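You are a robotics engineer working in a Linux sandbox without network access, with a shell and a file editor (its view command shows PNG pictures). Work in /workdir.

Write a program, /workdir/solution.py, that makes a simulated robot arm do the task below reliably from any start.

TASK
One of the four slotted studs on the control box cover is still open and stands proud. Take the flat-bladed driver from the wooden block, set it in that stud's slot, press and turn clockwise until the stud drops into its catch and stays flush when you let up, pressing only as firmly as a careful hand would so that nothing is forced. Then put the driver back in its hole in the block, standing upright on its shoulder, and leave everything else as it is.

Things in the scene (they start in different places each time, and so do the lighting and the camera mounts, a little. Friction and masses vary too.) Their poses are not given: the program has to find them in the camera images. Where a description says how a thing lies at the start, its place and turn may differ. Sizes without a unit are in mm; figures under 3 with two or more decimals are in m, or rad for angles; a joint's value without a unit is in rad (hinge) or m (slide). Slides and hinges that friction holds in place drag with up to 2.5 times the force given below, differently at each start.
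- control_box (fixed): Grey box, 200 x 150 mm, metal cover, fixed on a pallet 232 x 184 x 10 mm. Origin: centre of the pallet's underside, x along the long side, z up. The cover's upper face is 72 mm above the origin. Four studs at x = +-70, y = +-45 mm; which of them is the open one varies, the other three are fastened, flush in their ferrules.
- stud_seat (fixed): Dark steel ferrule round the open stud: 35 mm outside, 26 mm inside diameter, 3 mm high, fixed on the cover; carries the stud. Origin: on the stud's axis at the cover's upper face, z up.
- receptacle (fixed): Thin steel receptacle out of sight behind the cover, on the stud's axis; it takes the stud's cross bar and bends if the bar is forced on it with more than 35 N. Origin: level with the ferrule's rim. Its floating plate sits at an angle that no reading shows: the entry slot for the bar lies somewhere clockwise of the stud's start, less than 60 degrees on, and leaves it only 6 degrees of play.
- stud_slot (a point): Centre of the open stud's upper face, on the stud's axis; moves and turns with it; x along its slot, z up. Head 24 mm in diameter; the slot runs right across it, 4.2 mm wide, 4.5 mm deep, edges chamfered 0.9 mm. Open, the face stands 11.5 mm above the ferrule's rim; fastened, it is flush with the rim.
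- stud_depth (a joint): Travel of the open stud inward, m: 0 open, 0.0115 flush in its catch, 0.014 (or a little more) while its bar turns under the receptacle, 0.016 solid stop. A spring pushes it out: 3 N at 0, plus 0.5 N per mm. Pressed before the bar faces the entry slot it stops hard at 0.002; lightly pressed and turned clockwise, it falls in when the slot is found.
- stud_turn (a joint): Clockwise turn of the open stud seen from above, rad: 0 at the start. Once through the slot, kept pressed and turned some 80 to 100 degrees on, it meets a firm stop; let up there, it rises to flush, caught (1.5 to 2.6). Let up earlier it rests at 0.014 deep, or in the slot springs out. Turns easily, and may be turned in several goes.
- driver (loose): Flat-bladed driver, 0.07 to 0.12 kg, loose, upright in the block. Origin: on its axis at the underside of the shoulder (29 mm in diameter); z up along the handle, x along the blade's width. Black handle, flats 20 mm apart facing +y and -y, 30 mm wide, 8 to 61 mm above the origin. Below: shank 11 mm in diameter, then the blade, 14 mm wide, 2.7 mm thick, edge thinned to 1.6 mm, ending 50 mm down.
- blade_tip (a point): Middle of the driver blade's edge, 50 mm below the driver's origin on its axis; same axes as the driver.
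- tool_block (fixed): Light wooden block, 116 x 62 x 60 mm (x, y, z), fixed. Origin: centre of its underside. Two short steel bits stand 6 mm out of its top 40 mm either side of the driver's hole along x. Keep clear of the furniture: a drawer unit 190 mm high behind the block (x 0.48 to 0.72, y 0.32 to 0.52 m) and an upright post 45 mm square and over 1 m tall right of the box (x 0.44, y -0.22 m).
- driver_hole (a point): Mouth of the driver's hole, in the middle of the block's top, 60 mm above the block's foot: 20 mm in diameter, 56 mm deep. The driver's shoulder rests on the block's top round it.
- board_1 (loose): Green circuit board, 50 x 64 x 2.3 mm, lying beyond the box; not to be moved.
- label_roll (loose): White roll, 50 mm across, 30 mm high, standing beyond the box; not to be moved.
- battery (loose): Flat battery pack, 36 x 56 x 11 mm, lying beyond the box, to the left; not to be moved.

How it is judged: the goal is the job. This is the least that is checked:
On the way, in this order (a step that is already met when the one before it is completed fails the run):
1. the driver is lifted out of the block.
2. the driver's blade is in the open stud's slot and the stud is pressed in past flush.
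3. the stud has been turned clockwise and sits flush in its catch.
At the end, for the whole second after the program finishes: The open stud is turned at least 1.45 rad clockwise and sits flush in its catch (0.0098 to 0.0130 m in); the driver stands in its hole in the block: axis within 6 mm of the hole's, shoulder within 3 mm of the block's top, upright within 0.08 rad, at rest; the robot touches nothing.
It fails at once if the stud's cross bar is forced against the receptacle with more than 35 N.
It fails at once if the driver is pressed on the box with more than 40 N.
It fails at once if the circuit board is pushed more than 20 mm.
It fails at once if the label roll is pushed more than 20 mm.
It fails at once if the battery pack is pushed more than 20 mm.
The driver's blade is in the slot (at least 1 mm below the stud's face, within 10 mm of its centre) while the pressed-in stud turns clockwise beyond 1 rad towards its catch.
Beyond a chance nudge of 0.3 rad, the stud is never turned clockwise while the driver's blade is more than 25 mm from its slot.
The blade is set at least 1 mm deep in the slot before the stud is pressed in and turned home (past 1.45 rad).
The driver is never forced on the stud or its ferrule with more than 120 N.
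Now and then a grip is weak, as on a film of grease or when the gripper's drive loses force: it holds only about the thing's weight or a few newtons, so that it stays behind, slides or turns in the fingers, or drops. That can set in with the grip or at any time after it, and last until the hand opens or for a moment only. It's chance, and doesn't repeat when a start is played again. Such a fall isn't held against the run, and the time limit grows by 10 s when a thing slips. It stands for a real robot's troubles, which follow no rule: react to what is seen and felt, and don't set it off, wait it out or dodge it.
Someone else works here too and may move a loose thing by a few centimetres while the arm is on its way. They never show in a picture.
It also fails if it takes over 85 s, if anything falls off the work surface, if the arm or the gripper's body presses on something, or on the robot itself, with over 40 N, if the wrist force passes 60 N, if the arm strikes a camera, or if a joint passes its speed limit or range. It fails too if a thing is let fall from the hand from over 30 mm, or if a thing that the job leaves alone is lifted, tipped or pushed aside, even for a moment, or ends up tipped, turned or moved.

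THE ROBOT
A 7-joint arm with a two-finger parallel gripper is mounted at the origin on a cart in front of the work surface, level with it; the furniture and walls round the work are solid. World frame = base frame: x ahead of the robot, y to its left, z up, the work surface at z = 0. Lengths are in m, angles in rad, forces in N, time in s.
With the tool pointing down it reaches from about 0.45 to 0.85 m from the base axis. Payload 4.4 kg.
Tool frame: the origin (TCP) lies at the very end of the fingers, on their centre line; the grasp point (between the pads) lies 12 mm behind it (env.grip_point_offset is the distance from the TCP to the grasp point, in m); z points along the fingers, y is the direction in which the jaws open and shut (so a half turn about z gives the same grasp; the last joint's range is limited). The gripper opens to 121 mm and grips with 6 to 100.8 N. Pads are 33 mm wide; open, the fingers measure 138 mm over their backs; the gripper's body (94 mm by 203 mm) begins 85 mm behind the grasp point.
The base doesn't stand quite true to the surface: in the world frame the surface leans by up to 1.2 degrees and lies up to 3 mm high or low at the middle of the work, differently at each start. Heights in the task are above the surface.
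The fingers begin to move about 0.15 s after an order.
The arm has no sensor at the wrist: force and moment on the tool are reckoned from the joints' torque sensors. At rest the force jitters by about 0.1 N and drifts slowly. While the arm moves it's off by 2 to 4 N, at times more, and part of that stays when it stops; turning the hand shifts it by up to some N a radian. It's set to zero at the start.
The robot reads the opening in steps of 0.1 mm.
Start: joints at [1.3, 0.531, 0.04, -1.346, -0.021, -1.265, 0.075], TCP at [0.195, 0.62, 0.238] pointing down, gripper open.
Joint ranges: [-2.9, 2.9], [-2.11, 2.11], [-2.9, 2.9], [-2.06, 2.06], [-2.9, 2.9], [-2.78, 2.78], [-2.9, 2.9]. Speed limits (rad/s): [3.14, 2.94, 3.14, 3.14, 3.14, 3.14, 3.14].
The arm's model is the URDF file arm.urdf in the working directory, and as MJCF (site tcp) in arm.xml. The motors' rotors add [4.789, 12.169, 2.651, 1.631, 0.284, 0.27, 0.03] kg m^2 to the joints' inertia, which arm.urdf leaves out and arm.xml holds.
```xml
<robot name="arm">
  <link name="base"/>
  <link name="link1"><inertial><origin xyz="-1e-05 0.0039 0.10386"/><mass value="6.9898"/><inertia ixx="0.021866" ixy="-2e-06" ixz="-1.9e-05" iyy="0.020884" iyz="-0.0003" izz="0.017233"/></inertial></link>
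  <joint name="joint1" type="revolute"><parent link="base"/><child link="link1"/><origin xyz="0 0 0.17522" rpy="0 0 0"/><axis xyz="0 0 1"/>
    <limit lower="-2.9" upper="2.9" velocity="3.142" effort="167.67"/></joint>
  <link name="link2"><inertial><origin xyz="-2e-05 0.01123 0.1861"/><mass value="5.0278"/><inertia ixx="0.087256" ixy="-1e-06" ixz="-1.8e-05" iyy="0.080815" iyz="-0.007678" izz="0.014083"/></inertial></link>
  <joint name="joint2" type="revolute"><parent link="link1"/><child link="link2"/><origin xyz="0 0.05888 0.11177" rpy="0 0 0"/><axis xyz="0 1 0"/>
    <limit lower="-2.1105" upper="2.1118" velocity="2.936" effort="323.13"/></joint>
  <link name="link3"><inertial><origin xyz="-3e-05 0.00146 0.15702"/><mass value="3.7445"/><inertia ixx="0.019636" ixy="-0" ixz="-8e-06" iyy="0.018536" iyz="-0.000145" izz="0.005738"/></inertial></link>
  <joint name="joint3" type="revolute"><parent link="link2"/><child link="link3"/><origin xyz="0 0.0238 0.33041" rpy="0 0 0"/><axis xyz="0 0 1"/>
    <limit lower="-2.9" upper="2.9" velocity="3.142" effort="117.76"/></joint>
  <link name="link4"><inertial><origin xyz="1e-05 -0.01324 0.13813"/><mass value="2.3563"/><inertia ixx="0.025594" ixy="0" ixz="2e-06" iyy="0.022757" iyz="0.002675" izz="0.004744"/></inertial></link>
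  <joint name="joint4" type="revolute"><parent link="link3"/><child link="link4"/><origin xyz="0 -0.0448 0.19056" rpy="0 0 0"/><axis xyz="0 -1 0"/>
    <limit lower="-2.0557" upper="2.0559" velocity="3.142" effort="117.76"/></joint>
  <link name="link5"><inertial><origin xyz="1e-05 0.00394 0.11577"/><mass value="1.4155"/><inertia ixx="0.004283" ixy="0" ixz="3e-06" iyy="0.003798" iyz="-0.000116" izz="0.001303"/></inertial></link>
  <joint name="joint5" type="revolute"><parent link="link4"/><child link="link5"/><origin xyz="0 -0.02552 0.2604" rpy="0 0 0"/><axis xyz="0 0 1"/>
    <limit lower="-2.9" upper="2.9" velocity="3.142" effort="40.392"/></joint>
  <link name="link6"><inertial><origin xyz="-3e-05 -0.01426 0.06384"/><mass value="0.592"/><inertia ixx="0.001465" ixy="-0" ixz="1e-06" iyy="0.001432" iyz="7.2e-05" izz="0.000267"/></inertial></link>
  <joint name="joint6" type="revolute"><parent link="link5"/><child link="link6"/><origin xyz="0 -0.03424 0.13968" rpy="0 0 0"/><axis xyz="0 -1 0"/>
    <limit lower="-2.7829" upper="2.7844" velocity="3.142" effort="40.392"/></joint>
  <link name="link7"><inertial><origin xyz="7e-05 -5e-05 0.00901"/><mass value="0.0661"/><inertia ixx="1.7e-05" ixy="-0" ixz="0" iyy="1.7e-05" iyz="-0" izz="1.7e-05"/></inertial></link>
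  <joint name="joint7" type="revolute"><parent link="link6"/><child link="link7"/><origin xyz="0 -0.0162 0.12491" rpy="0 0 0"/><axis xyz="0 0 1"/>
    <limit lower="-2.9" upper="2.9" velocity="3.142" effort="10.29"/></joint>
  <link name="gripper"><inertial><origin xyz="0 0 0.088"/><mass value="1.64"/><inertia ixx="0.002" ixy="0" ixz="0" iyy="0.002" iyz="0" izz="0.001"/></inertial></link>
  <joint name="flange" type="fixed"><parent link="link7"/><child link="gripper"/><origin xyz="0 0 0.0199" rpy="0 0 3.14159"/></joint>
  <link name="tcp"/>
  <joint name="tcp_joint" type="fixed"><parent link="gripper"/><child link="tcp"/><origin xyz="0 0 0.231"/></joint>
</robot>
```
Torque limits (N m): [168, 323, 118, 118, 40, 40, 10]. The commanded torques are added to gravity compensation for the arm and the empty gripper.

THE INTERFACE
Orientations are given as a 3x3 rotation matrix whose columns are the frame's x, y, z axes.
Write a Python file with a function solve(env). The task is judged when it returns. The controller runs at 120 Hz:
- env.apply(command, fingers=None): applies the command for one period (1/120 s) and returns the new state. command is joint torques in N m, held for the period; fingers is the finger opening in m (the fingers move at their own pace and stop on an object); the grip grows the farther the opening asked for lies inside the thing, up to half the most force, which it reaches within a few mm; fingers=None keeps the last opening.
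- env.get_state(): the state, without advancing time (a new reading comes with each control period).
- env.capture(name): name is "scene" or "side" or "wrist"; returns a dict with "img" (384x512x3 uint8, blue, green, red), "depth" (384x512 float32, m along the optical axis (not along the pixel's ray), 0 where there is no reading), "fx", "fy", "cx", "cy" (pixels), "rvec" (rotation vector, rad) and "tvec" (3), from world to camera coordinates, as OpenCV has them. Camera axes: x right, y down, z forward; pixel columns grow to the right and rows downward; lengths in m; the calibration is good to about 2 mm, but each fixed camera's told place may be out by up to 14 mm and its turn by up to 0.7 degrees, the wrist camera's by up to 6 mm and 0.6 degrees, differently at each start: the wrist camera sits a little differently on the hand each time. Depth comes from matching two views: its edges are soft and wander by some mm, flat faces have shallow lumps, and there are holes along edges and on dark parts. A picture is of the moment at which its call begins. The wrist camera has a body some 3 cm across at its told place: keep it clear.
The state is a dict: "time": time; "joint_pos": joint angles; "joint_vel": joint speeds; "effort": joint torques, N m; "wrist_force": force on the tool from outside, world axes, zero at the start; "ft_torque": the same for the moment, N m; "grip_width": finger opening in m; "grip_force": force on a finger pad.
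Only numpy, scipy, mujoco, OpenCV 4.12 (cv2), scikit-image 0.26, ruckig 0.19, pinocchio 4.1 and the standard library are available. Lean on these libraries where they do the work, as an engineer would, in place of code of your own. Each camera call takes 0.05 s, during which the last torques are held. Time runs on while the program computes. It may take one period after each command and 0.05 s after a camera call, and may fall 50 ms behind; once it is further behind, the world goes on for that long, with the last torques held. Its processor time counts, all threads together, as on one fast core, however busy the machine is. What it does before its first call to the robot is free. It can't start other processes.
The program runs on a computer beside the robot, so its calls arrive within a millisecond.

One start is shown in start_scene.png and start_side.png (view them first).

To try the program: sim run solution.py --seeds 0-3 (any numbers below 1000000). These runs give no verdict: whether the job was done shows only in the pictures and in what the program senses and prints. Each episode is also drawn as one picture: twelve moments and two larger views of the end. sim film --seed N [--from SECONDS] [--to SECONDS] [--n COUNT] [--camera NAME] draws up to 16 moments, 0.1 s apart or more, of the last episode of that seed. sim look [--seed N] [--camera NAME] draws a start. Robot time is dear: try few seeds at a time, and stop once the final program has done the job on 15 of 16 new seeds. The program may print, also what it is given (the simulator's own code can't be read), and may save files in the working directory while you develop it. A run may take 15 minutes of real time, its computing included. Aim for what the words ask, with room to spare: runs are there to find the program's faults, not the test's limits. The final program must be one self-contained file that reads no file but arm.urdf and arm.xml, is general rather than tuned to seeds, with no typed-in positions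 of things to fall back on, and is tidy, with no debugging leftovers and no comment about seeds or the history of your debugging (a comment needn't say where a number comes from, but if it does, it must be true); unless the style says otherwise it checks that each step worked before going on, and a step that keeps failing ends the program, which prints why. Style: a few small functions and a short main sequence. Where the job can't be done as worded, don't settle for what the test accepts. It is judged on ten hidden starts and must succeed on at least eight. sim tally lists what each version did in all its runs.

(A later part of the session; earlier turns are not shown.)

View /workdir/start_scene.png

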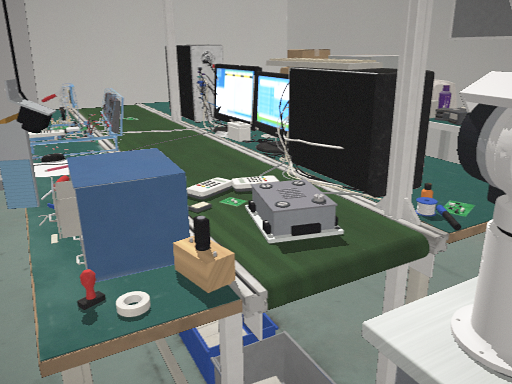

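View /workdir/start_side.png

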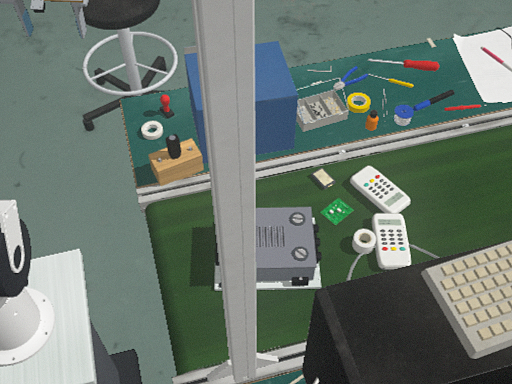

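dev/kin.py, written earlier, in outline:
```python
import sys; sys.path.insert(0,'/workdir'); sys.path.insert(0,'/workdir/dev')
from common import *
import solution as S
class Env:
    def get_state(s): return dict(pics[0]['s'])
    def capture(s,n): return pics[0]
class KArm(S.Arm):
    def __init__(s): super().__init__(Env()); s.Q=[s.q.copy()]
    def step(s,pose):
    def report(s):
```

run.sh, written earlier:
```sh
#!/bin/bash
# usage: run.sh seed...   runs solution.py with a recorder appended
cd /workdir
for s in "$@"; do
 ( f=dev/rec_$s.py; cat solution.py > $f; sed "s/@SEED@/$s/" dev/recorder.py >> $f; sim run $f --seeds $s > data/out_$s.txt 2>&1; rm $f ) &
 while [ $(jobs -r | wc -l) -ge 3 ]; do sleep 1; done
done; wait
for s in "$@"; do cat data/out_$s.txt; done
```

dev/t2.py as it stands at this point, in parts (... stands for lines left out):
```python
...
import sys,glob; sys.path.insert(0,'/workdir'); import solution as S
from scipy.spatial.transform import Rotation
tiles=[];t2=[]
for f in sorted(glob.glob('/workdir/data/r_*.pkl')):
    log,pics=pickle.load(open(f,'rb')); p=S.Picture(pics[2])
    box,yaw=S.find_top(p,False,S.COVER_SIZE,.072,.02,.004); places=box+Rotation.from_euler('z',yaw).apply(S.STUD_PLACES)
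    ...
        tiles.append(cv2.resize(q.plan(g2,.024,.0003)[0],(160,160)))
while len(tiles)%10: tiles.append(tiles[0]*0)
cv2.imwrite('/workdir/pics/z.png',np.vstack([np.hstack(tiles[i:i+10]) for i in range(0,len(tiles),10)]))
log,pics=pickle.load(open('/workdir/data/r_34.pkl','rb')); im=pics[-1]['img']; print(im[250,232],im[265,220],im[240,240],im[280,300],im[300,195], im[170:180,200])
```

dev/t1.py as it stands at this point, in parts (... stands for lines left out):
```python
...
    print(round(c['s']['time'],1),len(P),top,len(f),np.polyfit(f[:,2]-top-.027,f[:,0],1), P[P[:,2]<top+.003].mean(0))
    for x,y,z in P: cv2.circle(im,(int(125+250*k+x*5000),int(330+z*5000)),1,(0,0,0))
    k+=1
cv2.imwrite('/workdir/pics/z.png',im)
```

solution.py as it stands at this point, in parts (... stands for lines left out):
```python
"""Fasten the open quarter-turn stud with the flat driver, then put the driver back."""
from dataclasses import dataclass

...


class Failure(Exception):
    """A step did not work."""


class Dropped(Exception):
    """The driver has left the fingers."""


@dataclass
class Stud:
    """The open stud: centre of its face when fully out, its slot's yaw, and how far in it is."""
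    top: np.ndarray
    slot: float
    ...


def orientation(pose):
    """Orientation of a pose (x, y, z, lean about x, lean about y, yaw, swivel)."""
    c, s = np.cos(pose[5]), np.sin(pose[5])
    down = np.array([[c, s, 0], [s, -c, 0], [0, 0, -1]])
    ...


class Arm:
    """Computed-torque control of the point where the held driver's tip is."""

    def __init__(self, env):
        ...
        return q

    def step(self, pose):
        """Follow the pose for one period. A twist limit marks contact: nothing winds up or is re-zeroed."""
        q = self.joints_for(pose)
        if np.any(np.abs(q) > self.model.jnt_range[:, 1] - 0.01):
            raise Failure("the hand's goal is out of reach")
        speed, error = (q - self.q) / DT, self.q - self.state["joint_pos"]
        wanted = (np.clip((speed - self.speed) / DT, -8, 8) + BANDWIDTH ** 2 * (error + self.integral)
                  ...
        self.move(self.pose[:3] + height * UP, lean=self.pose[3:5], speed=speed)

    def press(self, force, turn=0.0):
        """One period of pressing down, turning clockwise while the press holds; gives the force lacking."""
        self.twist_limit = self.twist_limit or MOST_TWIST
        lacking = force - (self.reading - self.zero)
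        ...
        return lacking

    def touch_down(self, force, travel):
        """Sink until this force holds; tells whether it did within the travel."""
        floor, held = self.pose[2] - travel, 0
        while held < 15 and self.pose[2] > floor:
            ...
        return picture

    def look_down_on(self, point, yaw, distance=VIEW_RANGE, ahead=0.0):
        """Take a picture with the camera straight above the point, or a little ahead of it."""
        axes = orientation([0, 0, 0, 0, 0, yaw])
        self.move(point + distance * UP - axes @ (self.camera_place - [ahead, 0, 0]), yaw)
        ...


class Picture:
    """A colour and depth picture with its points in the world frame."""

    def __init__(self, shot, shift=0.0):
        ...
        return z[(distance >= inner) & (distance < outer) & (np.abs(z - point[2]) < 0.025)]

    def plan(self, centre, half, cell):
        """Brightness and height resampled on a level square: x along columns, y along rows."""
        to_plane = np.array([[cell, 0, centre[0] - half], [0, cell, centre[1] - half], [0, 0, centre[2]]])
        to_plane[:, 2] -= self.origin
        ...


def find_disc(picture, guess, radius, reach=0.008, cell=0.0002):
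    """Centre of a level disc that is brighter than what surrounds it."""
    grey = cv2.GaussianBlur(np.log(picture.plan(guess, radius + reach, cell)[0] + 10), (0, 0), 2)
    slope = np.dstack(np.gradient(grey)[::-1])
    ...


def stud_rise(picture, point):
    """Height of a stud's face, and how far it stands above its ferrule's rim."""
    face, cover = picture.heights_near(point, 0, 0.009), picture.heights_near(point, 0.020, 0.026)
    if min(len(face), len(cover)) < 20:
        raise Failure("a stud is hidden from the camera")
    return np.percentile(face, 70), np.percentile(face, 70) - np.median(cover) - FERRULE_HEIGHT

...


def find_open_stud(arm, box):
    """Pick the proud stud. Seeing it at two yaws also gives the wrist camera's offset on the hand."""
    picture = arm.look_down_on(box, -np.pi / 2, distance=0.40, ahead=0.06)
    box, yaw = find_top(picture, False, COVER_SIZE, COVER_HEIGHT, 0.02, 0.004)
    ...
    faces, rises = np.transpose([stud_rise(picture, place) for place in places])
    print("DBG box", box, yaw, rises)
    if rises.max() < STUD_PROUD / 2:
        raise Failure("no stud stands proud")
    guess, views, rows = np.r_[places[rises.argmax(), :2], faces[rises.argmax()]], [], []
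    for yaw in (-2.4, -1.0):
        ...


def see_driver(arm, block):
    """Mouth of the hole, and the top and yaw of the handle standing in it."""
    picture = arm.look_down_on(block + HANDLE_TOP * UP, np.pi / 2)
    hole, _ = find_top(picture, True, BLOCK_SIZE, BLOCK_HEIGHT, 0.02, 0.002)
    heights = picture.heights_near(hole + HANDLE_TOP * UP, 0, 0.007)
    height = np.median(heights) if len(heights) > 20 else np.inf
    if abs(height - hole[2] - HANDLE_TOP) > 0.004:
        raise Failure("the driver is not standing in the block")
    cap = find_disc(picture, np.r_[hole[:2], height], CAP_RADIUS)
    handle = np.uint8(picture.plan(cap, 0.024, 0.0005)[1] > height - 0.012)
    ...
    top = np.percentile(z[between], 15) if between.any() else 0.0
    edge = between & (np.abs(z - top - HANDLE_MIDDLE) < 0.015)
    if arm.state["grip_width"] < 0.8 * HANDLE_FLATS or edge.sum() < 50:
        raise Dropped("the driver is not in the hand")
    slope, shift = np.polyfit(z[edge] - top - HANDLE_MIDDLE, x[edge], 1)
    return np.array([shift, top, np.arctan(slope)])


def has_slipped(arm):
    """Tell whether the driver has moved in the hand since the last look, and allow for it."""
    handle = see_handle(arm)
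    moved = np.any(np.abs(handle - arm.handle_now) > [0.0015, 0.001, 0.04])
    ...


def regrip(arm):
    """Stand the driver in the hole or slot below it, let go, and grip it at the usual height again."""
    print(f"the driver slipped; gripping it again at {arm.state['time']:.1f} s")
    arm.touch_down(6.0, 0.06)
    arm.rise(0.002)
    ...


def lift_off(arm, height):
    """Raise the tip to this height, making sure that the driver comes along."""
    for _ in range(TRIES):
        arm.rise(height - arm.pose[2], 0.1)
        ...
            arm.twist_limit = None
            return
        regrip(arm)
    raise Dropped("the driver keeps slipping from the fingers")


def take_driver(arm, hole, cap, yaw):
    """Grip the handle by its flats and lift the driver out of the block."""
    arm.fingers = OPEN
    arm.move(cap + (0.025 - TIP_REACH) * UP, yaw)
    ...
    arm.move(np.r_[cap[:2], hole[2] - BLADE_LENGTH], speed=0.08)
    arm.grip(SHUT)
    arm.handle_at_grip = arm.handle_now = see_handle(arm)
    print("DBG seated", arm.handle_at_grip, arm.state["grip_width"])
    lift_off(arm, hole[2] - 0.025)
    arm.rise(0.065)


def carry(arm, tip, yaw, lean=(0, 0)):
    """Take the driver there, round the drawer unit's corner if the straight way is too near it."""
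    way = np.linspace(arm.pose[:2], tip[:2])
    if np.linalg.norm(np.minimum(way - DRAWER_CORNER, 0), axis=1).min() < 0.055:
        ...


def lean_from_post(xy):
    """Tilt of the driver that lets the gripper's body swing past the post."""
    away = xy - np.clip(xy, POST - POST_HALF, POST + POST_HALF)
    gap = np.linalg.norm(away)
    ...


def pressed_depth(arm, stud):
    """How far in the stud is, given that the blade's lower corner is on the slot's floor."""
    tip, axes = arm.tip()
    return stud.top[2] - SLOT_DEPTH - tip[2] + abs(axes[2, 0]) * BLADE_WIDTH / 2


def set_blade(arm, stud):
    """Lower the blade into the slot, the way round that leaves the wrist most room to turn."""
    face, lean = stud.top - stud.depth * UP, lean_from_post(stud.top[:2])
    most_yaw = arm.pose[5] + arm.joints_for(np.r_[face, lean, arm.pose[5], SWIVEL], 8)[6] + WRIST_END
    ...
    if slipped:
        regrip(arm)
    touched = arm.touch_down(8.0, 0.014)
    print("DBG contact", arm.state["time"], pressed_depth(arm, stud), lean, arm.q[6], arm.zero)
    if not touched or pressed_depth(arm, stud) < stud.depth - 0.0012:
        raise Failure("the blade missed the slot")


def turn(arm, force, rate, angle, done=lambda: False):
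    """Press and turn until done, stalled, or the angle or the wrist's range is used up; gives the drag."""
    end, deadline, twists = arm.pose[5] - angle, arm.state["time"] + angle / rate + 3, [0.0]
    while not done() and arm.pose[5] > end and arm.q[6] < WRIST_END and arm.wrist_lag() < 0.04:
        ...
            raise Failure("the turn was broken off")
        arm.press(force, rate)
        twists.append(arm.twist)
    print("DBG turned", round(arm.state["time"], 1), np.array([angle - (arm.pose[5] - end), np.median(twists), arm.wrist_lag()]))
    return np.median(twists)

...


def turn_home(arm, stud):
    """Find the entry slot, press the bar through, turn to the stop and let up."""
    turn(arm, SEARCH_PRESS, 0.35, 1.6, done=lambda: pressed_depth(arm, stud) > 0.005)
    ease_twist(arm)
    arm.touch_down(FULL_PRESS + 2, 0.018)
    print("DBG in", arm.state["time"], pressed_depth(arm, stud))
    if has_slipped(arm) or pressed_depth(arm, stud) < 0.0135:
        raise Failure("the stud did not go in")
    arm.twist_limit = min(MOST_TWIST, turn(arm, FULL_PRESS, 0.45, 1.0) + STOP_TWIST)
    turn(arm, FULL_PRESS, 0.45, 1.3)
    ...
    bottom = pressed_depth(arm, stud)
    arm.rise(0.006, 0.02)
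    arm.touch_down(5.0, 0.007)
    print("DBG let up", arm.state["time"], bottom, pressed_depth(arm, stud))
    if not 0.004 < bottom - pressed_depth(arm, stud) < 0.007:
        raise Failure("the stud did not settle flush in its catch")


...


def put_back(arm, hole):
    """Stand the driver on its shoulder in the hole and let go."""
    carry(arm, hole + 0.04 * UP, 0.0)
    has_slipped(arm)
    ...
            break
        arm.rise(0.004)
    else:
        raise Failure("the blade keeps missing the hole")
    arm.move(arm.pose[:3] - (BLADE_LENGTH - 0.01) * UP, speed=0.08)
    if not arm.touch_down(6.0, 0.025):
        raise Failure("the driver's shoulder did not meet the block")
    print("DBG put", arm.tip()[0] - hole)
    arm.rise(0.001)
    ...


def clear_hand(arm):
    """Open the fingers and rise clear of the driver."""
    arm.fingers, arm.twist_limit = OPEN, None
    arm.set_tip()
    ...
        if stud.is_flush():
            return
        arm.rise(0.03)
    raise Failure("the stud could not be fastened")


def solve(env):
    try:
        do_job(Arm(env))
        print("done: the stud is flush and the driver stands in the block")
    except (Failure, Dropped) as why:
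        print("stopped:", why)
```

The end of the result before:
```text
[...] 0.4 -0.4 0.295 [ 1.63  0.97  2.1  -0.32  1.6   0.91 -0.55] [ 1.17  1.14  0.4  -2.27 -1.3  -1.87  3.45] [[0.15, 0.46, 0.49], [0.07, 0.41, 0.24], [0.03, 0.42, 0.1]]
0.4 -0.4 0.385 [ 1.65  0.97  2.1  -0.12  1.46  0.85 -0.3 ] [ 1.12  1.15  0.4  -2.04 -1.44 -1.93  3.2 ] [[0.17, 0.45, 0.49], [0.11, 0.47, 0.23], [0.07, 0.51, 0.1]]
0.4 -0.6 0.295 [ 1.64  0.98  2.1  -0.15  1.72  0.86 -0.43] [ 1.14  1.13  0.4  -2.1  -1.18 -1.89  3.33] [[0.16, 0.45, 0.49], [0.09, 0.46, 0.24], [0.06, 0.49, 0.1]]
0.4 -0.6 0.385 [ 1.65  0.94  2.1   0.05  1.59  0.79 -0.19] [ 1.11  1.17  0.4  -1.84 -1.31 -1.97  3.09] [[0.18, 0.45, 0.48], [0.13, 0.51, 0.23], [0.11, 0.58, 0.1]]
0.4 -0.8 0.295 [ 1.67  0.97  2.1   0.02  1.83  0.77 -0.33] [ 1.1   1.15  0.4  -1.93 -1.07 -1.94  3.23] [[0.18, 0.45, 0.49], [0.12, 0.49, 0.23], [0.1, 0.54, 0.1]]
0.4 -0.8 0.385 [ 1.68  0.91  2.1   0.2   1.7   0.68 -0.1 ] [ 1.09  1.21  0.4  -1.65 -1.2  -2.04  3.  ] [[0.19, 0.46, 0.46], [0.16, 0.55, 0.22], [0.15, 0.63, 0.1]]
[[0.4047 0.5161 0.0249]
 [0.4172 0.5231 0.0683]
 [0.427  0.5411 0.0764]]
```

```bash
cd /workdir; cat > dev/main.py <<'E'
"""Fasten the open quarter-turn stud with the flat driver, then put the driver back."""
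from dataclasses import dataclass

import cv2
import mujoco
import numpy as np
import ruckig
from scipy.spatial.transform import Rotation

DT = 1 / 120
UP = np.array([0.0, 0.0, 1.0])

# Sizes of the things, m. A top face is (length, width, height above the surface).
COVER, BLOCK, LYING_HANDLE = (0.200, 0.150, 0.072), (0.116, 0.062, 0.060), (0.061, 0.030, 0.055)
STUD_PLACES = [(x, y, 0) for x in (-0.07, 0.07) for y in (-0.045, 0.045)]
STUD_RADIUS, FERRULE_HEIGHT, STUD_PROUD, SLOT_DEPTH = 0.012, 0.003, 0.0115, 0.0045
BLADE_LENGTH, BLADE_WIDTH, SHOULDER_RADIUS = 0.050, 0.014, 0.0145
HANDLE_TOP, HANDLE_FLATS, CAP_RADIUS = 0.061, 0.020, 0.008
TIP_REACH = BLADE_LENGTH + 0.017          # fingertips to the blade's edge; they stay clear of the shoulder

# Furniture, and the room that the gripper's body needs, m.
POST, POST_HALF, DRAWER_CORNER = np.array([0.44, -0.22]), 0.0225, np.array([0.48, 0.32])
BODY_RADIUS, BODY_ABOVE_TIP = 0.124, TIP_REACH + 0.091

# Arm.
SWIVEL = -0.8                             # joint 3: elbow away from the post, longer reach inward
WRIST_END, BANDWIDTH = 2.82, 28.0
DRY_FRICTION = np.array([2.0, 2.5, 1.5, 1.2, 0.37, 0.43, 0.12])
WET_FRICTION = np.array([2.0, 1.5, 1.3, 0.7, 0.3, 0.35, 0.18])

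# Work.
SEARCH_PRESS, FULL_PRESS = 11.0, 15.0     # N
MOST_TWIST, STOP_TWIST = 0.3, 0.12        # N m: at any time, and above the running drag at the stop
OPEN, FREE, LOOSE, SHUT = 0.05, 0.026, 0.023, 0.0
TRIES = 3


class Failure(Exception):
    """A step did not work."""


class Dropped(Exception):
    """The driver has left the fingers."""


@dataclass
class Stud:
    """The open stud: centre of its face when fully out, its slot's yaw, and how far in it is."""
    top: np.ndarray
    slot: float
    depth: float = 0.0

    def is_flush(self):
        return abs(self.depth - STUD_PROUD) < 0.0013


# ---------------------------------------------------------------- motion

def orientation(pose):
    """Orientation of a pose (x, y, z, lean about x, lean about y, yaw, swivel)."""
    c, s = np.cos(pose[5]), np.sin(pose[5])
    down = np.array([[c, s, 0], [s, -c, 0], [0, 0, -1]])
    return Rotation.from_rotvec([pose[3], pose[4], 0]).as_matrix() @ down


class Arm:
    """Computed-torque control of the point where the held driver's tip is."""

    def __init__(self, env):
        self.env, self.state = env, env.get_state()
        self.model = mujoco.MjModel.from_xml_path("arm.xml")
        self.model.opt.gravity[:] = 0
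        self.model.site_sameframe[0] = 0
        self.data = mujoco.MjData(self.model)
        self.usual_tip = self.model.site_pos[0] + [0, 0, TIP_REACH]
        self.q, self.speed, self.integral = self.state["joint_pos"].copy(), np.zeros(7), np.zeros(7)
        self.pose, self.swivel = np.zeros(7), SWIVEL
        self.reading = self.zero = self.twist = 0.0
        self.fingers = self.twist_limit = self.handle_at_grip = self.handle_now = None
        self.set_tip()
        tip, axes = self.tip()
        self.camera_place = axes.T @ (Picture(env.capture("wrist")).origin - tip)
        self.camera_error = np.zeros(3)

    def kinematics(self, q, speed=0.0):
        self.data.qpos[:], self.data.qvel[:] = q, speed
        mujoco.mj_forward(self.model, self.data)
        return self.data.site_xpos[0].copy(), self.data.site_xmat[0].reshape(3, 3).copy()

    def tip(self):
        return self.kinematics(self.state["joint_pos"])

    def set_tip(self, shift=0.0, slide=0.0, tilt=0.0):
        """Offset the controlled point along the hand's x and z, and tilt it about the hand's y."""
        self.model.site_pos[0] = self.usual_tip + [shift, 0, slide]
        self.model.site_quat[0] = [np.cos(tilt / 2), 0, np.sin(tilt / 2), 0]
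        tip, axes = self.kinematics(self.q)
        lean = Rotation.align_vectors(axes[:, 2], -UP)[0]
        x, y, _ = lean.inv().apply(axes[:, 0])
        yaw = np.unwrap([self.pose[5], np.arctan2(y, x)])[1]
        self.pose = np.r_[tip, lean.as_rotvec()[:2], yaw, self.q[2]]

    def joints_for(self, pose, start, steps=2):
        q, free, jacobian = start.copy(), [0, 1, 3, 4, 5, 6], np.zeros((6, 7))
        q[2], wanted = pose[6], orientation(pose)
        for _ in range(steps):
            tip, axes = self.kinematics(q)
            mujoco.mj_jacSite(self.model, self.data, jacobian[:3], jacobian[3:], 0)
            error = np.r_[pose[:3] - tip, Rotation.from_matrix(wanted @ axes.T).as_rotvec()]
            q[free] += np.linalg.solve(jacobian[:, free], error)
        return q

    def middle_yaw(self, tip, lean=(0, 0)):
        """Yaw at which the last joint would be in the middle of its range."""
        return self.pose[5] + self.joints_for(np.r_[tip, lean, self.pose[5], self.swivel], self.q, 8)[6]

    def step(self, pose):
        """Follow the pose for one period. A twist limit marks contact: nothing winds up or is re-zeroed."""
        q = self.joints_for(pose, self.q)
        speed, error = (q - self.q) / DT, self.q - self.state["joint_pos"]
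        wanted = (np.clip((speed - self.speed) / DT, -8, 8) + BANDWIDTH ** 2 * (error + self.integral)
                  + 1.6 * BANDWIDTH * ((speed + self.speed) / 2 - self.state["joint_vel"]))
        self.kinematics(self.state["joint_pos"], self.state["joint_vel"])
        torque = np.zeros(7)
        mujoco.mj_mulM(self.model, self.data, torque, wanted)
        if self.twist_limit is None:
            self.integral += 4 * error * DT
            self.zero += (self.reading - self.zero) * DT / 0.7
        else:
            self.twist = torque[6] = np.clip(torque[6], -self.twist_limit, self.twist_limit)
        torque += self.data.qfrc_bias + DRY_FRICTION * np.tanh(speed / 0.01) + WET_FRICTION * speed
        self.pose, self.q, self.speed = pose, q, speed
        self.state = self.env.apply(torque, self.fingers)
        self.reading += 0.25 * (self.state["wrist_force"][2] - self.reading)

    def hold(self, seconds):
        for _ in range(round(seconds / DT)):
            self.step(self.pose)

    def move(self, tip, yaw=None, lean=None, speed=0.45):
        """Go in a straight line and stop; yaw and lean are kept unless given."""
        goal, path, q = ruckig.InputParameter(7), ruckig.Trajectory(7), self.q
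        goal.synchronization = ruckig.Synchronization.Phase
        goal.current_position = self.pose
        goal.target_position = np.r_[tip, self.pose[3:5] if lean is None else lean,
                                     self.pose[5] if yaw is None else yaw, self.swivel]
        goal.max_velocity = [speed] * 3 + [0.6, 0.6, 1.5, 0.8]
        goal.max_acceleration = [1.2] * 3 + [2.0, 2.0, 6.0, 3.0]
        goal.max_jerk = [8.0] * 3 + [15.0, 15.0, 40.0, 20.0]
        ruckig.Ruckig(7).calculate(goal, path)
        poses = np.array([path.at_time(time)[0] for time in np.arange(DT, path.duration + DT, DT)])
        for pose in poses[(len(poses) - 1) % 15::15]:
            q = self.joints_for(pose, q)
            if np.any(np.abs(q) > self.model.jnt_range[:, 1] - 0.015):
                raise Failure("the hand's goal is out of reach")
        for pose in poses:
            self.step(pose)

    def rise(self, height, speed=0.45):
        self.move(self.pose[:3] + height * UP, speed=speed)

    def press(self, force, turn=0.0):
        """One period of pressing down, turning clockwise while the press holds; gives the force lacking."""
        self.twist_limit = self.twist_limit or MOST_TWIST
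        lacking = force - (self.reading - self.zero)
        sink, turn = np.clip(0.0012 * lacking, -0.012, 0.012), turn * np.clip(2.2 - lacking / 2.5, 0, 1)
        self.step(self.pose - DT * np.array([0, 0, sink, 0, 0, turn, 0]))
        return lacking

    def touch_down(self, force, travel):
        """Sink until this force holds; tells whether it did within the travel."""
        floor, held = self.pose[2] - travel, 0
        while held < 15 and self.pose[2] > floor:
            held = held + 1 if self.press(force) < 2.0 else 0
        return held == 15

    def wrist_lag(self):
        return self.q[6] - self.state["joint_pos"][6]

    def grip(self, opening, seconds=0.4):
        self.fingers = opening
        self.hold(seconds)

    def look(self, settle=0.15):
        self.hold(settle)
        picture = Picture(self.env.capture("wrist"), self.tip()[1] @ self.camera_error)
        self.state = self.env.get_state()
        return picture

    def look_down_on(self, point, yaw, distance=0.30, ahead=0.0):
        """Take a picture with the camera straight above the point, or a little ahead of it."""
        axes, self.swivel = orientation([0, 0, 0, 0, 0, yaw]), SWIVEL
        self.move(point + distance * UP - axes @ (self.camera_place - [ahead, 0, 0]), yaw, (0, 0))
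        return self.look()


# ---------------------------------------------------------------- seeing

class Picture:
    """A colour and depth picture with its points in the world frame."""

    def __init__(self, shot, shift=0.0):
        self.image, depth = shot["img"], shot["depth"]
        self.lens = np.array([[shot["fx"], 0, shot["cx"]], [0, shot["fy"], shot["cy"]], [0, 0, 1]])
        self.axes = cv2.Rodrigues(np.asarray(shot["rvec"]))[0].T
        self.origin = shift - self.axes @ shot["tvec"]
        rows, columns = np.indices(depth.shape, np.float32)
        rays = np.dstack([columns * depth, rows * depth, depth])
        self.points = cv2.transform(rays, np.c_[self.axes @ np.linalg.inv(self.lens), self.origin])
        self.points[depth < 0.15] = np.nan        # no reading, or the gripper's body

    def height_near(self, point, inner, outer, percentile=50):
        """Height of what is seen in a ring round the point, at roughly its level; NaN if nothing is."""
        x, y, z = cv2.split(self.points)
        distance = np.hypot(x - point[0], y - point[1])
        heights = z[(distance >= inner) & (distance < outer) & (np.abs(z - point[2]) < 0.025)]
        return np.percentile(heights, percentile) if len(heights) > 10 else np.nan

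    def plan(self, centre, half, cell):
        """Brightness and height resampled on a level square: x along columns, y along rows."""
        corner = centre - [half, half, 0] - self.origin
        warp = self.lens @ self.axes.T @ np.c_[[cell, 0, 0], [0, cell, 0], corner]
        size = (2 * round(half / cell) + 1,) * 2
        grey = cv2.cvtColor(self.image, cv2.COLOR_BGR2GRAY).astype(np.float32)
        return (cv2.warpPerspective(grey, warp, size, flags=cv2.WARP_INVERSE_MAP | cv2.INTER_LINEAR),
                cv2.warpPerspective(self.points[..., 2], warp, size, flags=cv2.WARP_INVERSE_MAP))


def find_top(picture, name, face, height_slack, size_slack, cell=0.003):
    """Centre and yaw of the named thing's rectangular top face, by its colour, height and size."""
    hue, saturation, value = cv2.split(cv2.cvtColor(picture.image, cv2.COLOR_BGR2HSV))
    colour = {"box": saturation < 60, "block": (hue < 30) & (saturation > 50),
              "driver": (value < 85) & (saturation / 255 * value < 14)}[name]
    x, y, z = cv2.split(picture.points)
    in_reach = (x > 0.2) & (np.hypot(x, y) < 0.9)
    surface = np.median(z[in_reach & (np.abs(z) < 0.035)])
    points = picture.points[colour & in_reach & (np.abs(z - surface - face[2]) < height_slack)]
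    cells = tuple(((points[:, :2] + [0, 1]) / cell).astype(int).T)
    grid = np.zeros((int(1 / cell) + 1, int(2 / cell) + 1), np.uint8)
    grid[cells] = 1
    labels, found = cv2.connectedComponents(grid)[1][cells], []
    for label in np.flatnonzero(np.bincount(labels) > 200):
        patch = points[labels == label]
        centre, sides, angle = cv2.minAreaRect(patch[:, :2].copy())
        misfit = np.abs(np.sort(sides)[::-1] - face[:2]).max()
        found.append((misfit, np.r_[centre, np.median(patch[:, 2])], angle + 90 * (sides[0] < sides[1])))
    misfit, centre, angle = min(found, key=lambda item: item[0], default=(np.inf, None, None))
    print("DBG top", name, round(misfit, 4), centre)
    if misfit > size_slack:
        raise Failure(f"cannot see the {name}")
    return centre, np.radians(angle)


def find_disc(picture, guess, radius, reach, cell=0.0002):
    """Centre of a level disc that is brighter than what surrounds it."""
    grey = cv2.GaussianBlur(np.log(picture.plan(guess, radius + reach, cell)[0] + 10), (0, 0), 2)
    slope = np.dstack(np.gradient(grey)[::-1])
    slope /= np.linalg.norm(slope, axis=2, keepdims=True) + 0.02
    span = round(radius / cell) + 3
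    offsets = np.dstack(np.mgrid[-span:span + 1, -span:span + 1][::-1]) * cell
    rim = np.exp(-((np.linalg.norm(offsets, axis=2, keepdims=True) - radius) / (2 * cell)) ** 2)
    score = cv2.matchTemplate(slope, np.float32(-offsets / radius * rim / rim.sum()), cv2.TM_CCORR)
    _, best, _, place = cv2.minMaxLoc(score)
    if best < 0.4:
        raise Failure("cannot make out the stud's head or the driver's cap")
    return guess + np.r_[(np.array(place) - len(score) // 2) * cell, 0]


def long_axis(weights):
    moments = cv2.moments(np.float32(weights))
    return 0.5 * np.arctan2(2 * moments["mu11"], moments["mu20"] - moments["mu02"])


def stud_rise(picture, point):
    """Height of a stud's face, and how far it stands above its ferrule's rim."""
    face, cover = picture.height_near(point, 0, 0.009, 70), picture.height_near(point, 0.020, 0.026)
    if np.isnan(face - cover):
        raise Failure("a stud is hidden from the camera")
    return face, face - cover - FERRULE_HEIGHT


def see_stud(arm, guess, yaw):
    """Look straight down on the stud: its centre from the colours, its slot and depth from the heights."""
    picture = arm.look_down_on(guess, yaw)
    centre = guess
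    for reach in (0.02, 0.004):
        face, rise = stud_rise(picture, centre)
        centre = find_disc(picture, np.r_[centre[:2], face], STUD_RADIUS, reach)
    groove = np.clip(np.nan_to_num(face - picture.plan(centre, 0.009, 0.0003)[1] - 0.0015), 0, 0.002)
    window = np.hypot(*np.mgrid[-30:31, -30:31]) <= 30
    print("DBG stud", centre, round(long_axis(groove * window), 3), round(STUD_PROUD - rise, 4))
    return Stud(centre + (STUD_PROUD - rise) * UP, long_axis(groove * window), STUD_PROUD - rise)


def see_driver(arm, block):
    """Mouth of the hole, and the top and yaw of the handle standing in it."""
    picture = arm.look_down_on(block + HANDLE_TOP * UP, np.pi / 2)
    hole, _ = find_top(picture, "block", BLOCK, 0.015, 0.015, 0.002)
    height = picture.height_near(hole + HANDLE_TOP * UP, 0, 0.007)
    if not abs(height - hole[2] - HANDLE_TOP) < 0.004:
        raise Failure("the driver is not standing in the block")
    cap = find_disc(picture, np.r_[hole[:2], height], CAP_RADIUS, 0.01)
    grey, heights = picture.plan(cap, 0.024, 0.0005)
    handle = np.where(np.isnan(heights), grey < 60, heights > height - 0.012)
    print("DBG hole", hole, cap - hole, round(long_axis(handle), 3))
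    return hole, cap, long_axis(handle)


def see_handle(arm):
    """Shift, slide and tilt of the driver in the hand, from the handle's top and its side facing the camera."""
    points = arm.look(0.05).points[150:330, 190:310].reshape(-1, 3)
    arm.tip()
    hand = arm.data.body("gripper")
    points = (points - hand.xpos) @ hand.xmat.reshape(3, 3) - arm.usual_tip
    points = points[np.all(np.abs(points - [0, 0, -0.08]) < [0.04, 0.005, 0.06], axis=1)]
    top = np.percentile(points[:, 2], 15) if len(points) else 0.0
    upper, lower = (points[np.abs(points[:, 2] - top - level) < 0.006] for level in (0.016, 0.034))
    if arm.state["grip_width"] < 0.8 * HANDLE_FLATS or min(len(upper), len(lower)) < 10:
        raise Dropped("the driver is not in the hand")
    upper, lower = np.median(upper, axis=0), np.median(lower, axis=0)
    return np.array([upper[0], top, np.arctan2(lower[0] - upper[0], lower[2] - upper[2])])


def survey(env):
    """Rough places of the box's cover and the block's top, from the scene camera."""
    picture = Picture(env.capture("scene"))
    return [np.r_[find_top(picture, name, face, 0.025, 0.08, 0.007)[0][:2], face[2]]
            for name, face in (("box", COVER), ("block", BLOCK))]


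def find_open_stud(arm, box):
    """Pick the proud stud. Seeing it at two yaws also gives the wrist camera's offset on the hand."""
    picture = arm.look_down_on(box, -np.pi / 2, distance=0.40, ahead=0.06)
    box, yaw = find_top(picture, "box", COVER, 0.012, 0.03)
    places = box + Rotation.from_euler("z", yaw).apply(STUD_PLACES)
    faces, rises = np.transpose([stud_rise(picture, place) for place in places])
    if rises.max() < STUD_PROUD / 2:
        raise Failure("no stud stands proud")
    guess, views, rows = np.r_[places[rises.argmax(), :2], faces[rises.argmax()]], [], []
    arm.fingers = OPEN
    for yaw in (-2.4, -1.0):
        views.append(see_stud(arm, guess, yaw))
        rows.append(np.c_[np.eye(2), -arm.tip()[1][:2, :2]])
    x, y, *arm.camera_error[:2] = np.linalg.solve(np.vstack(rows), np.ravel([view.top[:2] for view in views]))
    print("DBG calib", rises, np.array([x, y]), arm.camera_error)
    height = np.mean([view.top[2] - view.depth for view in views])
    return Stud(np.array([x, y, height]), np.angle(sum(np.exp(2j * view.slot) for view in views)) / 2)


def look_again(arm, stud):
    seen = see_stud(arm, stud.top, -1.2)
    stud.slot, stud.depth = seen.slot, seen.depth


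# ---------------------------------------------------------------- handling the driver

def grip_is_weak(arm):
    return arm.state["grip_force"] < 25 or arm.state["grip_width"] > HANDLE_FLATS + 0.002


def has_slipped(arm):
    """Tell whether the driver has moved in the hand since the last look, and allow for it."""
    handle = see_handle(arm)
    moved = np.any(np.abs(handle - arm.handle_now) > [0.0015, 0.001, 0.05])
    print("DBG held", round(arm.state["time"], 1), handle - arm.handle_at_grip, round(arm.state["grip_force"]), round(arm.state["grip_width"], 4), "SLIP" * int(moved))
    if moved:
        arm.handle_now = handle
        shift, slide, tilt = handle - arm.handle_at_grip
        lever = BLADE_LENGTH + HANDLE_TOP - 0.016
        arm.set_tip(shift + lever * np.sin(tilt), slide - lever * (1 - np.cos(tilt)), tilt)
    return moved or grip_is_weak(arm)


def regrip(arm):
    """Stand the driver in the hole or slot below it, let go, and grip it at the usual height again."""
    print(f"the driver slipped; gripping it again at {arm.state['time']:.1f} s")
    if not arm.touch_down(6.0, 0.06):
        raise Dropped("nothing carries the slipping driver")
    arm.rise(0.002)
    has_slipped(arm)
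    tip, lean = arm.pose[:3] - 0.001 * UP, arm.pose[3:5]
    arm.grip(FREE, 0.5)
    arm.set_tip()
    arm.handle_now = arm.handle_at_grip
    arm.move(tip, lean=lean, speed=0.06)
    arm.grip(SHUT)
    has_slipped(arm)


def lift_off(arm, height):
    """Raise the tip to this height, making sure that the driver comes along."""
    for _ in range(TRIES):
        arm.rise(height - arm.pose[2], 0.1)
        if not has_slipped(arm):
            arm.twist_limit = None
            return
        regrip(arm)
    raise Failure("the driver keeps slipping from the fingers")


def take_driver(arm, hole, cap, yaw):
    """Grip the handle by its flats and lift the driver out of the block."""
    arm.move(cap + (0.025 - TIP_REACH) * UP, yaw)
    arm.rise(-0.04)
    arm.grip(LOOSE, 0.5)
    arm.move(arm.pose[:3], 0.0)           # square to the drawer unit, so that the gripper's body clears it
    arm.move(np.r_[cap[:2], hole[2] - BLADE_LENGTH], speed=0.08)
    arm.grip(SHUT)
    arm.handle_at_grip = arm.handle_now = see_handle(arm)
    print("DBG seated", arm.handle_at_grip, arm.state["grip_width"])
    lift_off(arm, hole[2] - 0.025)
    arm.rise(0.065)


def carry(arm, tip, yaw, lean=(0, 0)):
    """Take the driver there, round the drawer unit's corner if the straight way is too near it."""
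    way = np.linspace(arm.pose[:2], tip[:2])
    if np.linalg.norm(np.minimum(way - DRAWER_CORNER, 0), axis=1).min() < 0.055:
        arm.move(np.r_[DRAWER_CORNER - [0.05, 0.07], max(tip[2], arm.pose[2])], 0.0, (0, 0))
    arm.move(tip, yaw, lean)


def enter_hole(arm, hole):
    """Feel the blade into the mouth of the hole."""
    for shift in (0, 0.003, -0.003, 0.006, -0.006):
        arm.move(hole + 0.004 * UP + shift * orientation(arm.pose)[:, 0])
        if not arm.touch_down(9.0, 0.013):
            return
        arm.move(np.r_[arm.pose[:2], hole[2] + 0.004])
        print("DBG missed hole", shift)
    raise Failure("the blade keeps missing the hole")


def withdraw(arm):
    """Open the fingers and rise clear of the driver."""
    arm.grip(OPEN, 0.3)
    arm.twist_limit = None
    arm.set_tip()
    arm.rise(max(0.0, 0.14 - arm.pose[2]))


def put_back(arm, hole):
    """Stand the driver on its shoulder in the hole and let go."""
    arm.swivel = SWIVEL
    carry(arm, hole + 0.04 * UP, 0.0)
    has_slipped(arm)
    arm.move(hole + 0.004 * UP, lean=(0, 0))
    enter_hole(arm, hole)
    arm.move(np.r_[arm.pose[:2], hole[2] - BLADE_LENGTH + 0.004], speed=0.08)
    if not arm.touch_down(6.0, 0.06):
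        raise Failure("the driver's shoulder did not meet the block")
    print("DBG put", arm.tip()[0] - hole)
    arm.rise(0.001)
    arm.grip(FREE)
    arm.rise(0.005)
    withdraw(arm)


def find_lying_driver(arm, hole, stud):
    """Middle of the fallen driver's handle, and the heading of its blade."""
    for spot in np.linspace(hole, stud.top, 3):
        picture = arm.look_down_on(spot, -np.pi / 2, distance=0.42, ahead=0.06)
        try:
            middle, yaw = find_top(picture, "driver", LYING_HANDLE, 0.05, 0.012)
        except Failure:
            continue
        for heading in (yaw, yaw + np.pi):
            x, y, z = ((picture.points.reshape(-1, 3) - middle) @ Rotation.from_euler("z", heading).as_matrix()).T
            if np.sum((np.abs(x - 0.048) < 0.008) & (np.abs(y) < 0.004) & (np.abs(z + 0.004) < 0.009)) < 40:
                continue
            by_fingers = (np.abs(x) < 0.02) & (np.abs(np.abs(y) - 0.032) < 0.01) & (z > 0)
            by_body = (np.abs(x) < 0.055) & (np.abs(y) < 0.11) & (z > 0.07)
            if np.sum((by_fingers | by_body) & (z < 0.16)) > 20:
                raise Failure("the fallen driver lies too close to something to be gripped")
            return middle, heading
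    raise Failure("the fallen driver is not in sight")


def recover_driver(arm, hole, stud):
    """Pick up a fallen driver from above and, with the hand level, stand it in its hole."""
    withdraw(arm)
    try:
        return see_driver(arm, hole)
    except Failure:
        middle, heading = find_lying_driver(arm, hole, stud)
    arm.set_tip(slide=-TIP_REACH)
    yaw = arm.middle_yaw(middle)
    yaw += np.clip(np.angle(np.exp(1j * (heading - yaw))), -2.7, 2.7)
    arm.move(np.r_[middle[:2], 0.22], yaw)
    arm.move(middle)
    if not arm.touch_down(6.0, 0.04):
        raise Failure("the fingers did not find what the driver lies on")
    arm.rise(0.002)
    arm.grip(SHUT, 0.7)
    arm.twist_limit = None
    arm.rise(0.22 - arm.pose[2])
    arm.move(np.r_[hole[:2], 0.22], 2.4)  # from here the level hand reaches in over the bench's free corner
    if arm.state["grip_width"] < 0.8 * HANDLE_FLATS:
        raise Failure("the fallen driver slipped from the fingers")
    arm.set_tip(BLADE_LENGTH + HANDLE_TOP / 2, 0.002 - SHOULDER_RADIUS - TIP_REACH, np.pi / 2)
    arm.swivel = 0.0
    arm.move(hole + 0.08 * UP, lean=(0, 0))
    enter_hole(arm, hole)
    arm.rise(hole[2] - BLADE_LENGTH + 0.015 - arm.pose[2], 0.04)
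    arm.grip(OPEN, 0.6)
    arm.twist_limit = None
    arm.set_tip(slide=-TIP_REACH)
    arm.rise(0.22 - arm.pose[2])
    arm.swivel = SWIVEL
    arm.move(arm.pose[:3], lean=(0, 0))
    arm.set_tip()


# ---------------------------------------------------------------- fastening

def lean_from_post(xy):
    """Tilt of the driver that lets the gripper's body swing past the post."""
    away = xy - np.clip(xy, POST - POST_HALF, POST + POST_HALF)
    gap = np.linalg.norm(away)
    return np.array([-away[1], away[0]]) / gap * max(0, BODY_RADIUS - gap) / BODY_ABOVE_TIP


def pressed_depth(arm, stud):
    """How far in the stud is, given that the blade's lower corner is on the slot's floor."""
    tip, axes = arm.tip()
    return stud.top[2] - SLOT_DEPTH - tip[2] + abs(axes[2, 0]) * BLADE_WIDTH / 2


def set_blade(arm, stud):
    """Lower the blade into the slot, the way round that leaves the wrist most room to turn."""
    face, lean = stud.top - stud.depth * UP, lean_from_post(stud.top[:2])
    middle = arm.middle_yaw(face, lean)
    yaw = stud.slot + np.pi * np.floor((middle + WRIST_END - stud.slot) / np.pi)
    arm.swivel -= np.clip((middle - yaw + 0.15) / 0.6, 0, 0.6)    # the elbow lends the wrist some range
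    carry(arm, stud.top + 0.025 * UP, yaw, lean)
    has_slipped(arm)
    arm.move(face + 0.003 * UP, yaw, lean)
    for _ in range(TRIES):
        touched, slipped = arm.touch_down(8.0, 0.06), has_slipped(arm)
        print("DBG contact", np.array([arm.state["time"], pressed_depth(arm, stud), *lean, arm.q[6], arm.zero]))
        if not touched or not -0.0012 < pressed_depth(arm, stud) - stud.depth < 0.005:
            raise Failure("the blade missed the slot")
        if not slipped:
            return
        regrip(arm)
    raise Failure("the driver keeps slipping in the fingers")


def turn(arm, force, rate, angle, done=lambda: False):
    """Press and turn until done, stalled, or the angle or the wrist's range is used up; gives the drag."""
    end, deadline, twists = arm.pose[5] - angle, arm.state["time"] + angle / rate + 3, [0.0]
    while not done() and arm.pose[5] > end and arm.q[6] < WRIST_END and arm.wrist_lag() < 0.04:
        if grip_is_weak(arm) or arm.state["time"] > deadline:
            raise Failure("the grip or the press gave way during the turn")
        arm.press(force, rate)
        twists.append(arm.twist)
    print("DBG turned", round(arm.state["time"], 1), np.array([angle - (arm.pose[5] - end), np.median(twists), arm.wrist_lag()]))
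    return np.median(twists)


def ease_twist(arm):
    arm.move(arm.pose[:3], arm.pose[5] + max(0, arm.wrist_lag()) + 0.02)


def turn_home(arm, stud):
    """Find the entry slot, press the bar through, turn to the stop and let up."""
    turn(arm, SEARCH_PRESS, 0.35, 1.6, done=lambda: pressed_depth(arm, stud) > 0.005)
    ease_twist(arm)
    arm.touch_down(FULL_PRESS + 2, 0.018)
    print("DBG in", arm.state["time"], pressed_depth(arm, stud))
    if has_slipped(arm) or pressed_depth(arm, stud) < 0.0135:
        raise Failure("the stud did not go in")
    arm.twist_limit = min(MOST_TWIST, turn(arm, FULL_PRESS, 0.45, 1.0) + STOP_TWIST)
    turn(arm, FULL_PRESS, 0.45, 1.3)
    ease_twist(arm)
    bottom = pressed_depth(arm, stud)
    arm.rise(0.006, 0.02)
    arm.touch_down(5.0, 0.007)
    print("DBG let up", arm.state["time"], bottom, pressed_depth(arm, stud))
    if not 0.004 < bottom - pressed_depth(arm, stud) < 0.007:
        raise Failure("the stud did not settle flush in its catch")
    stud.depth = STUD_PROUD


def fasten(arm, stud):
    """Fasten the stud, in several goes if need be, and take the blade out of its slot."""
    for _ in range(TRIES):
        try:
            set_blade(arm, stud)
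            turn_home(arm, stud)
        except Failure as why:
            print(why)
            ease_twist(arm)
        lift_off(arm, stud.top[2] + (-0.004 if stud.is_flush() else 0.001))
        arm.move(stud.top + 0.02 * UP)
        if not stud.is_flush():
            look_again(arm, stud)
        if stud.is_flush():
            return


def do_job(env):
    arm = Arm(env)
    box, block = survey(env)
    stud = find_open_stud(arm, box)
    for _ in range(2):
        hole, cap, yaw = see_driver(arm, block)
        try:
            take_driver(arm, hole, cap, yaw)
            fasten(arm, stud)
            put_back(arm, hole)
        except Dropped as why:
            print(why)
            recover_driver(arm, hole, stud)
        see_driver(arm, block)
        look_again(arm, stud)
        if stud.is_flush():
            return
    raise Failure("the stud could not be fastened")


def solve(env):
    try:
        do_job(env)
        print("done: the stud is flush and the driver stands in the block")
    except Failure as why:
        print("stopped:", why)
E
cp dev/main.py solution.py; sed -i 's#cat solution.py > $f#cat dev/main.py > $f; [ -n "$INJ" ] \&\& cat dev/inj_$INJ.py >> $f#' dev/run.sh
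cat > dev/t3.py <<'E'
from kin import *
import glob,io,contextlib
# offline replay of the vision on recorded pictures
class R(KArm):
    def look(s,settle=0):
        s.state=dict(s.c['s']); return S.Picture(s.c,s.tip()[1]@s.camera_error)
    def look_down_on(s,*a,**k): s.c=s.seq.pop(0); return s.look()
tiles=[]
for f in sorted(glob.glob('/workdir/data/r_*.pkl')):
    if '33' in f or '15' in f: continue
    log,P=pickle.load(open(f,'rb')); a=R(); a.seq=P[2:]; print(f)
    st=S.find_open_stud(a,np.zeros(3)); h,cap,yaw=S.see_driver(a,np.zeros(3))
    g=cv2.cvtColor(np.uint8(a.look().plan(cap,.024,.0003)[0]),cv2.COLOR_GRAY2BGR)*1; g=cv2.convertScaleAbs(g,alpha=1.5); cv2.line(g,(80,80),(int(80+80*np.cos(yaw)),int(80+80*np.sin(yaw))),(0,0,255)); tiles.append(g)
    H=[]
    for c in a.seq:
        if .015<c['s']['grip_width']<.022: a.c=c; H.append(S.see_handle(a))
    H=np.array(H); print('   handle',H[0],'spread',abs(H-H[0]).max(0))
cv2.imwrite('/workdir/pics/z.png',np.hstack(tiles))
log,P=pickle.load(open('/workdir/data/r_34.pkl','rb')); a=R(); a.seq=[P[-1]]*3
print(S.find_lying_driver(a,np.zeros(3),S.Stud(np.zeros(3),0)))
E
python3 dev/t3.py
```

View /workdir/pics/z.png

```text
/workdir/data/r_0.pkl
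DBG top box 0.0109 [ 0.6361 -0.0365  0.0755]
DBG stud [ 0.7077 -0.0843  0.0892] 0.311 -0.0
DBG stud [ 0.7033 -0.0861  0.089 ] 0.332 1e-04
DBG calib [-0.0002 -0.      0.0113  0.0001] [ 0.7066 -0.0878] [ 0.0032 -0.0018  0.    ]
DBG top block 0.0049 [0.4137 0.3389 0.0675]
DBG hole [0.4137 0.3389 0.0675] [ 0.0006 -0.0008  0.0621] 0.148
   handle [ 0.0147 -0.1251  0.01  ] spread [0.0003 0.0001 0.0093]
/workdir/data/r_10.pkl
DBG top box 0.0114 [ 0.4997 -0.0435  0.0723]
DBG stud [ 0.5675 -0.0977  0.0852] 0.393 -0.0
DBG stud [ 0.5643 -0.0931  0.0851] 0.473 0.0
DBG calib [-0.0001  0.0113 -0.0003 -0.0003] [ 0.5631 -0.0973] [0.0029 0.0032 0.    ]
DBG top block 0.0047 [0.3951 0.3211 0.0642]
DBG hole [0.3951 0.3211 0.0642] [ 0.002  -0.0004  0.0617] -0.399
   handle [ 0.0147 -0.1208 -0.0237] spread [0.0003 0.0002 0.0106]
/workdir/data/r_22.pkl
DBG top box 0.0115 [ 0.5505 -0.0167  0.0706]
DBG stud [ 0.4835 -0.0629  0.0859] 0.575 1e-04
DBG stud [ 0.4819 -0.0653  0.0861] 0.491 -0.0
DBG calib [ 0.0114 -0.0001 -0.0002 -0.0004] [ 0.4841 -0.0651] [ 0.001 -0.002  0.   ]
DBG top block 0.0044 [0.3922 0.3457 0.0579]
DBG hole [0.3922 0.3457 0.0579] [0.0002 0.     0.0622] 0.368
   handle [ 0.0144 -0.1212 -0.0139] spread [0.0001 0.0003 0.0089]
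/workdir/data/r_3.pkl
DBG top box 0.0087 [ 0.5298 -0.0652  0.0715]
DBG stud [ 0.5995 -0.1083  0.0868] -0.429 -1e-04
DBG stud [ 0.5999 -0.1095  0.0868] -0.417 -1e-04
DBG calib [-0.0004 -0.0003  0.0111 -0.0003] [ 0.6004 -0.1086] [-0.0004 -0.0009  0.    ]
DBG top block 0.0037 [0.4021 0.3057 0.0588]
DBG hole [0.4021 0.3057 0.0588] [-0.0006  0.0002  0.0621] -0.292
   handle [ 0.0154 -0.1262  0.0182] spread [0.0001 0.0001 0.0119]
/workdir/data/r_30.pkl
DBG top box 0.0121 [0.6391 0.0117 0.071 ]
DBG stud [0.5727 0.0608 0.0845] -0.595 -0.0
DBG stud [0.5705 0.0604 0.0844] -0.585 0.0
DBG calib [-0.0004 -0.0002  0.0116 -0.    ] [0.5718 0.0593] [ 0.0017 -0.0005  0.    ]
DBG top block 0.0039 [0.4097 0.3178 0.0532]
DBG hole [0.4097 0.3178 0.0532] [0.     0.0002 0.0621] -0.331
   handle [ 0.0146 -0.1204  0.009 ] spread [0.0001 0.0001 0.0082]
/workdir/data/r_31.pkl
DBG top box 0.0111 [0.5531 0.0342 0.0738]
DBG stud [ 0.482  -0.0042  0.0862] -0.501 0.0
DBG stud [ 0.4848 -0.0142  0.0863] -0.487 0.0
DBG calib [ 0.     -0.0003 -0.0002  0.0113] [ 0.4894 -0.0076] [-0.0032 -0.0074  0.    ]
DBG top block 0.0037 [0.3835 0.3721 0.0601]
DBG hole [0.3835 0.3721 0.0601] [-0.002  -0.0008  0.0619] 0.13
   handle [ 0.0156 -0.1236  0.0133] spread [0.0002 0.0005 0.0072]
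/workdir/data/r_32.pkl
DBG top box 0.0126 [0.6014 0.0188 0.0761]
DBG stud [ 0.5323 -0.0322  0.09  ] 0.308 1e-04
DBG stud [ 0.5333 -0.0332  0.09  ] 0.322 1e-04
DBG calib [ 0.0111 -0.0004 -0.0004 -0.0003] [ 0.5334 -0.0321] [-0.0009 -0.0007  0.    ]
DBG top block 0.0044 [0.3678 0.3126 0.0618]
DBG hole [0.3678 0.3126 0.0618] [-0.0004  0.      0.0623] 0.047
   handle [ 0.015  -0.1254  0.0123] spread [0.0003 0.0003 0.01  ]
/workdir/data/r_34.pkl
DBG top box 0.0095 [0.6108 0.0686 0.0705]
DBG stud [0.5562 0.126  0.0853] -0.667 1e-04
DBG stud [0.5522 0.1264 0.0853] -0.618 -0.0
DBG calib [-0.0002 -0.0004  0.0113 -0.0002] [0.554  0.1238] [ 0.0031 -0.0001  0.    ]
DBG top block 0.0043 [0.3917 0.3695 0.0605]
DBG hole [0.3917 0.3695 0.0605] [0.0004 0.     0.0621] -0.133
   handle [ 0.0149 -0.1121  0.008 ] spread [0.0001 0.0002 0.0063]
/workdir/data/r_4.pkl
DBG top box 0.0119 [ 0.5637 -0.0544  0.071 ]
DBG stud [ 0.6348 -0.0129  0.0843] -0.307 1e-04
DBG stud [ 0.6362 -0.0141  0.0844] -0.309 -0.0
DBG calib [ 0.0115 -0.0001 -0.0006 -0.0003] [ 0.6362 -0.0126] [-0.0012 -0.0008  0.    ]
DBG top block 0.0043 [0.377  0.3304 0.0596]
DBG hole [0.377  0.3304 0.0596] [0.0016 0.0004 0.0621] 0.209
   handle [ 0.0146 -0.1179 -0.0217] spread [0.0005 0.0241 0.0187]
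/workdir/data/r_5.pkl
DBG top box 0.0116 [ 0.5516 -0.0417  0.066 ]
DBG stud [0.6192 0.0061 0.0813] -0.643 0.0
DBG stud [0.6246 0.0011 0.0813] -0.63 0.0
DBG calib [-0.0003 -0.0002 -0.0003  0.0115] [0.6249 0.0068] [-0.0047 -0.0033  0.    ]
DBG top block 0.0046 [0.3902 0.3797 0.0611]
DBG hole [0.3902 0.3797 0.0611] [ 0.0006 -0.0016  0.0622] -0.111
   handle [ 0.0154 -0.1124  0.0048] spread [0.0002 0.0002 0.0185]
DBG top driver 0.0035 [0.3825 0.1825 0.0214]
Traceback (most recent call last):
  File "/workdir/dev/t3.py", line 20, in <module>
    print(S.find_lying_driver(a,np.zeros(3),S.Stud(np.zeros(3),0)))
          ~~~~~~~~~~~~~~~~~~~^^^^^^^^^^^^^^^^^^^^^^^^^^^^^^^^^^^^^
  File "/workdir/solution.py", line 474, in find_lying_driver
    raise Failure("the fallen driver lies too close to something to be gripped")
solution.Failure: the fallen driver lies too close to something to be gripped
```

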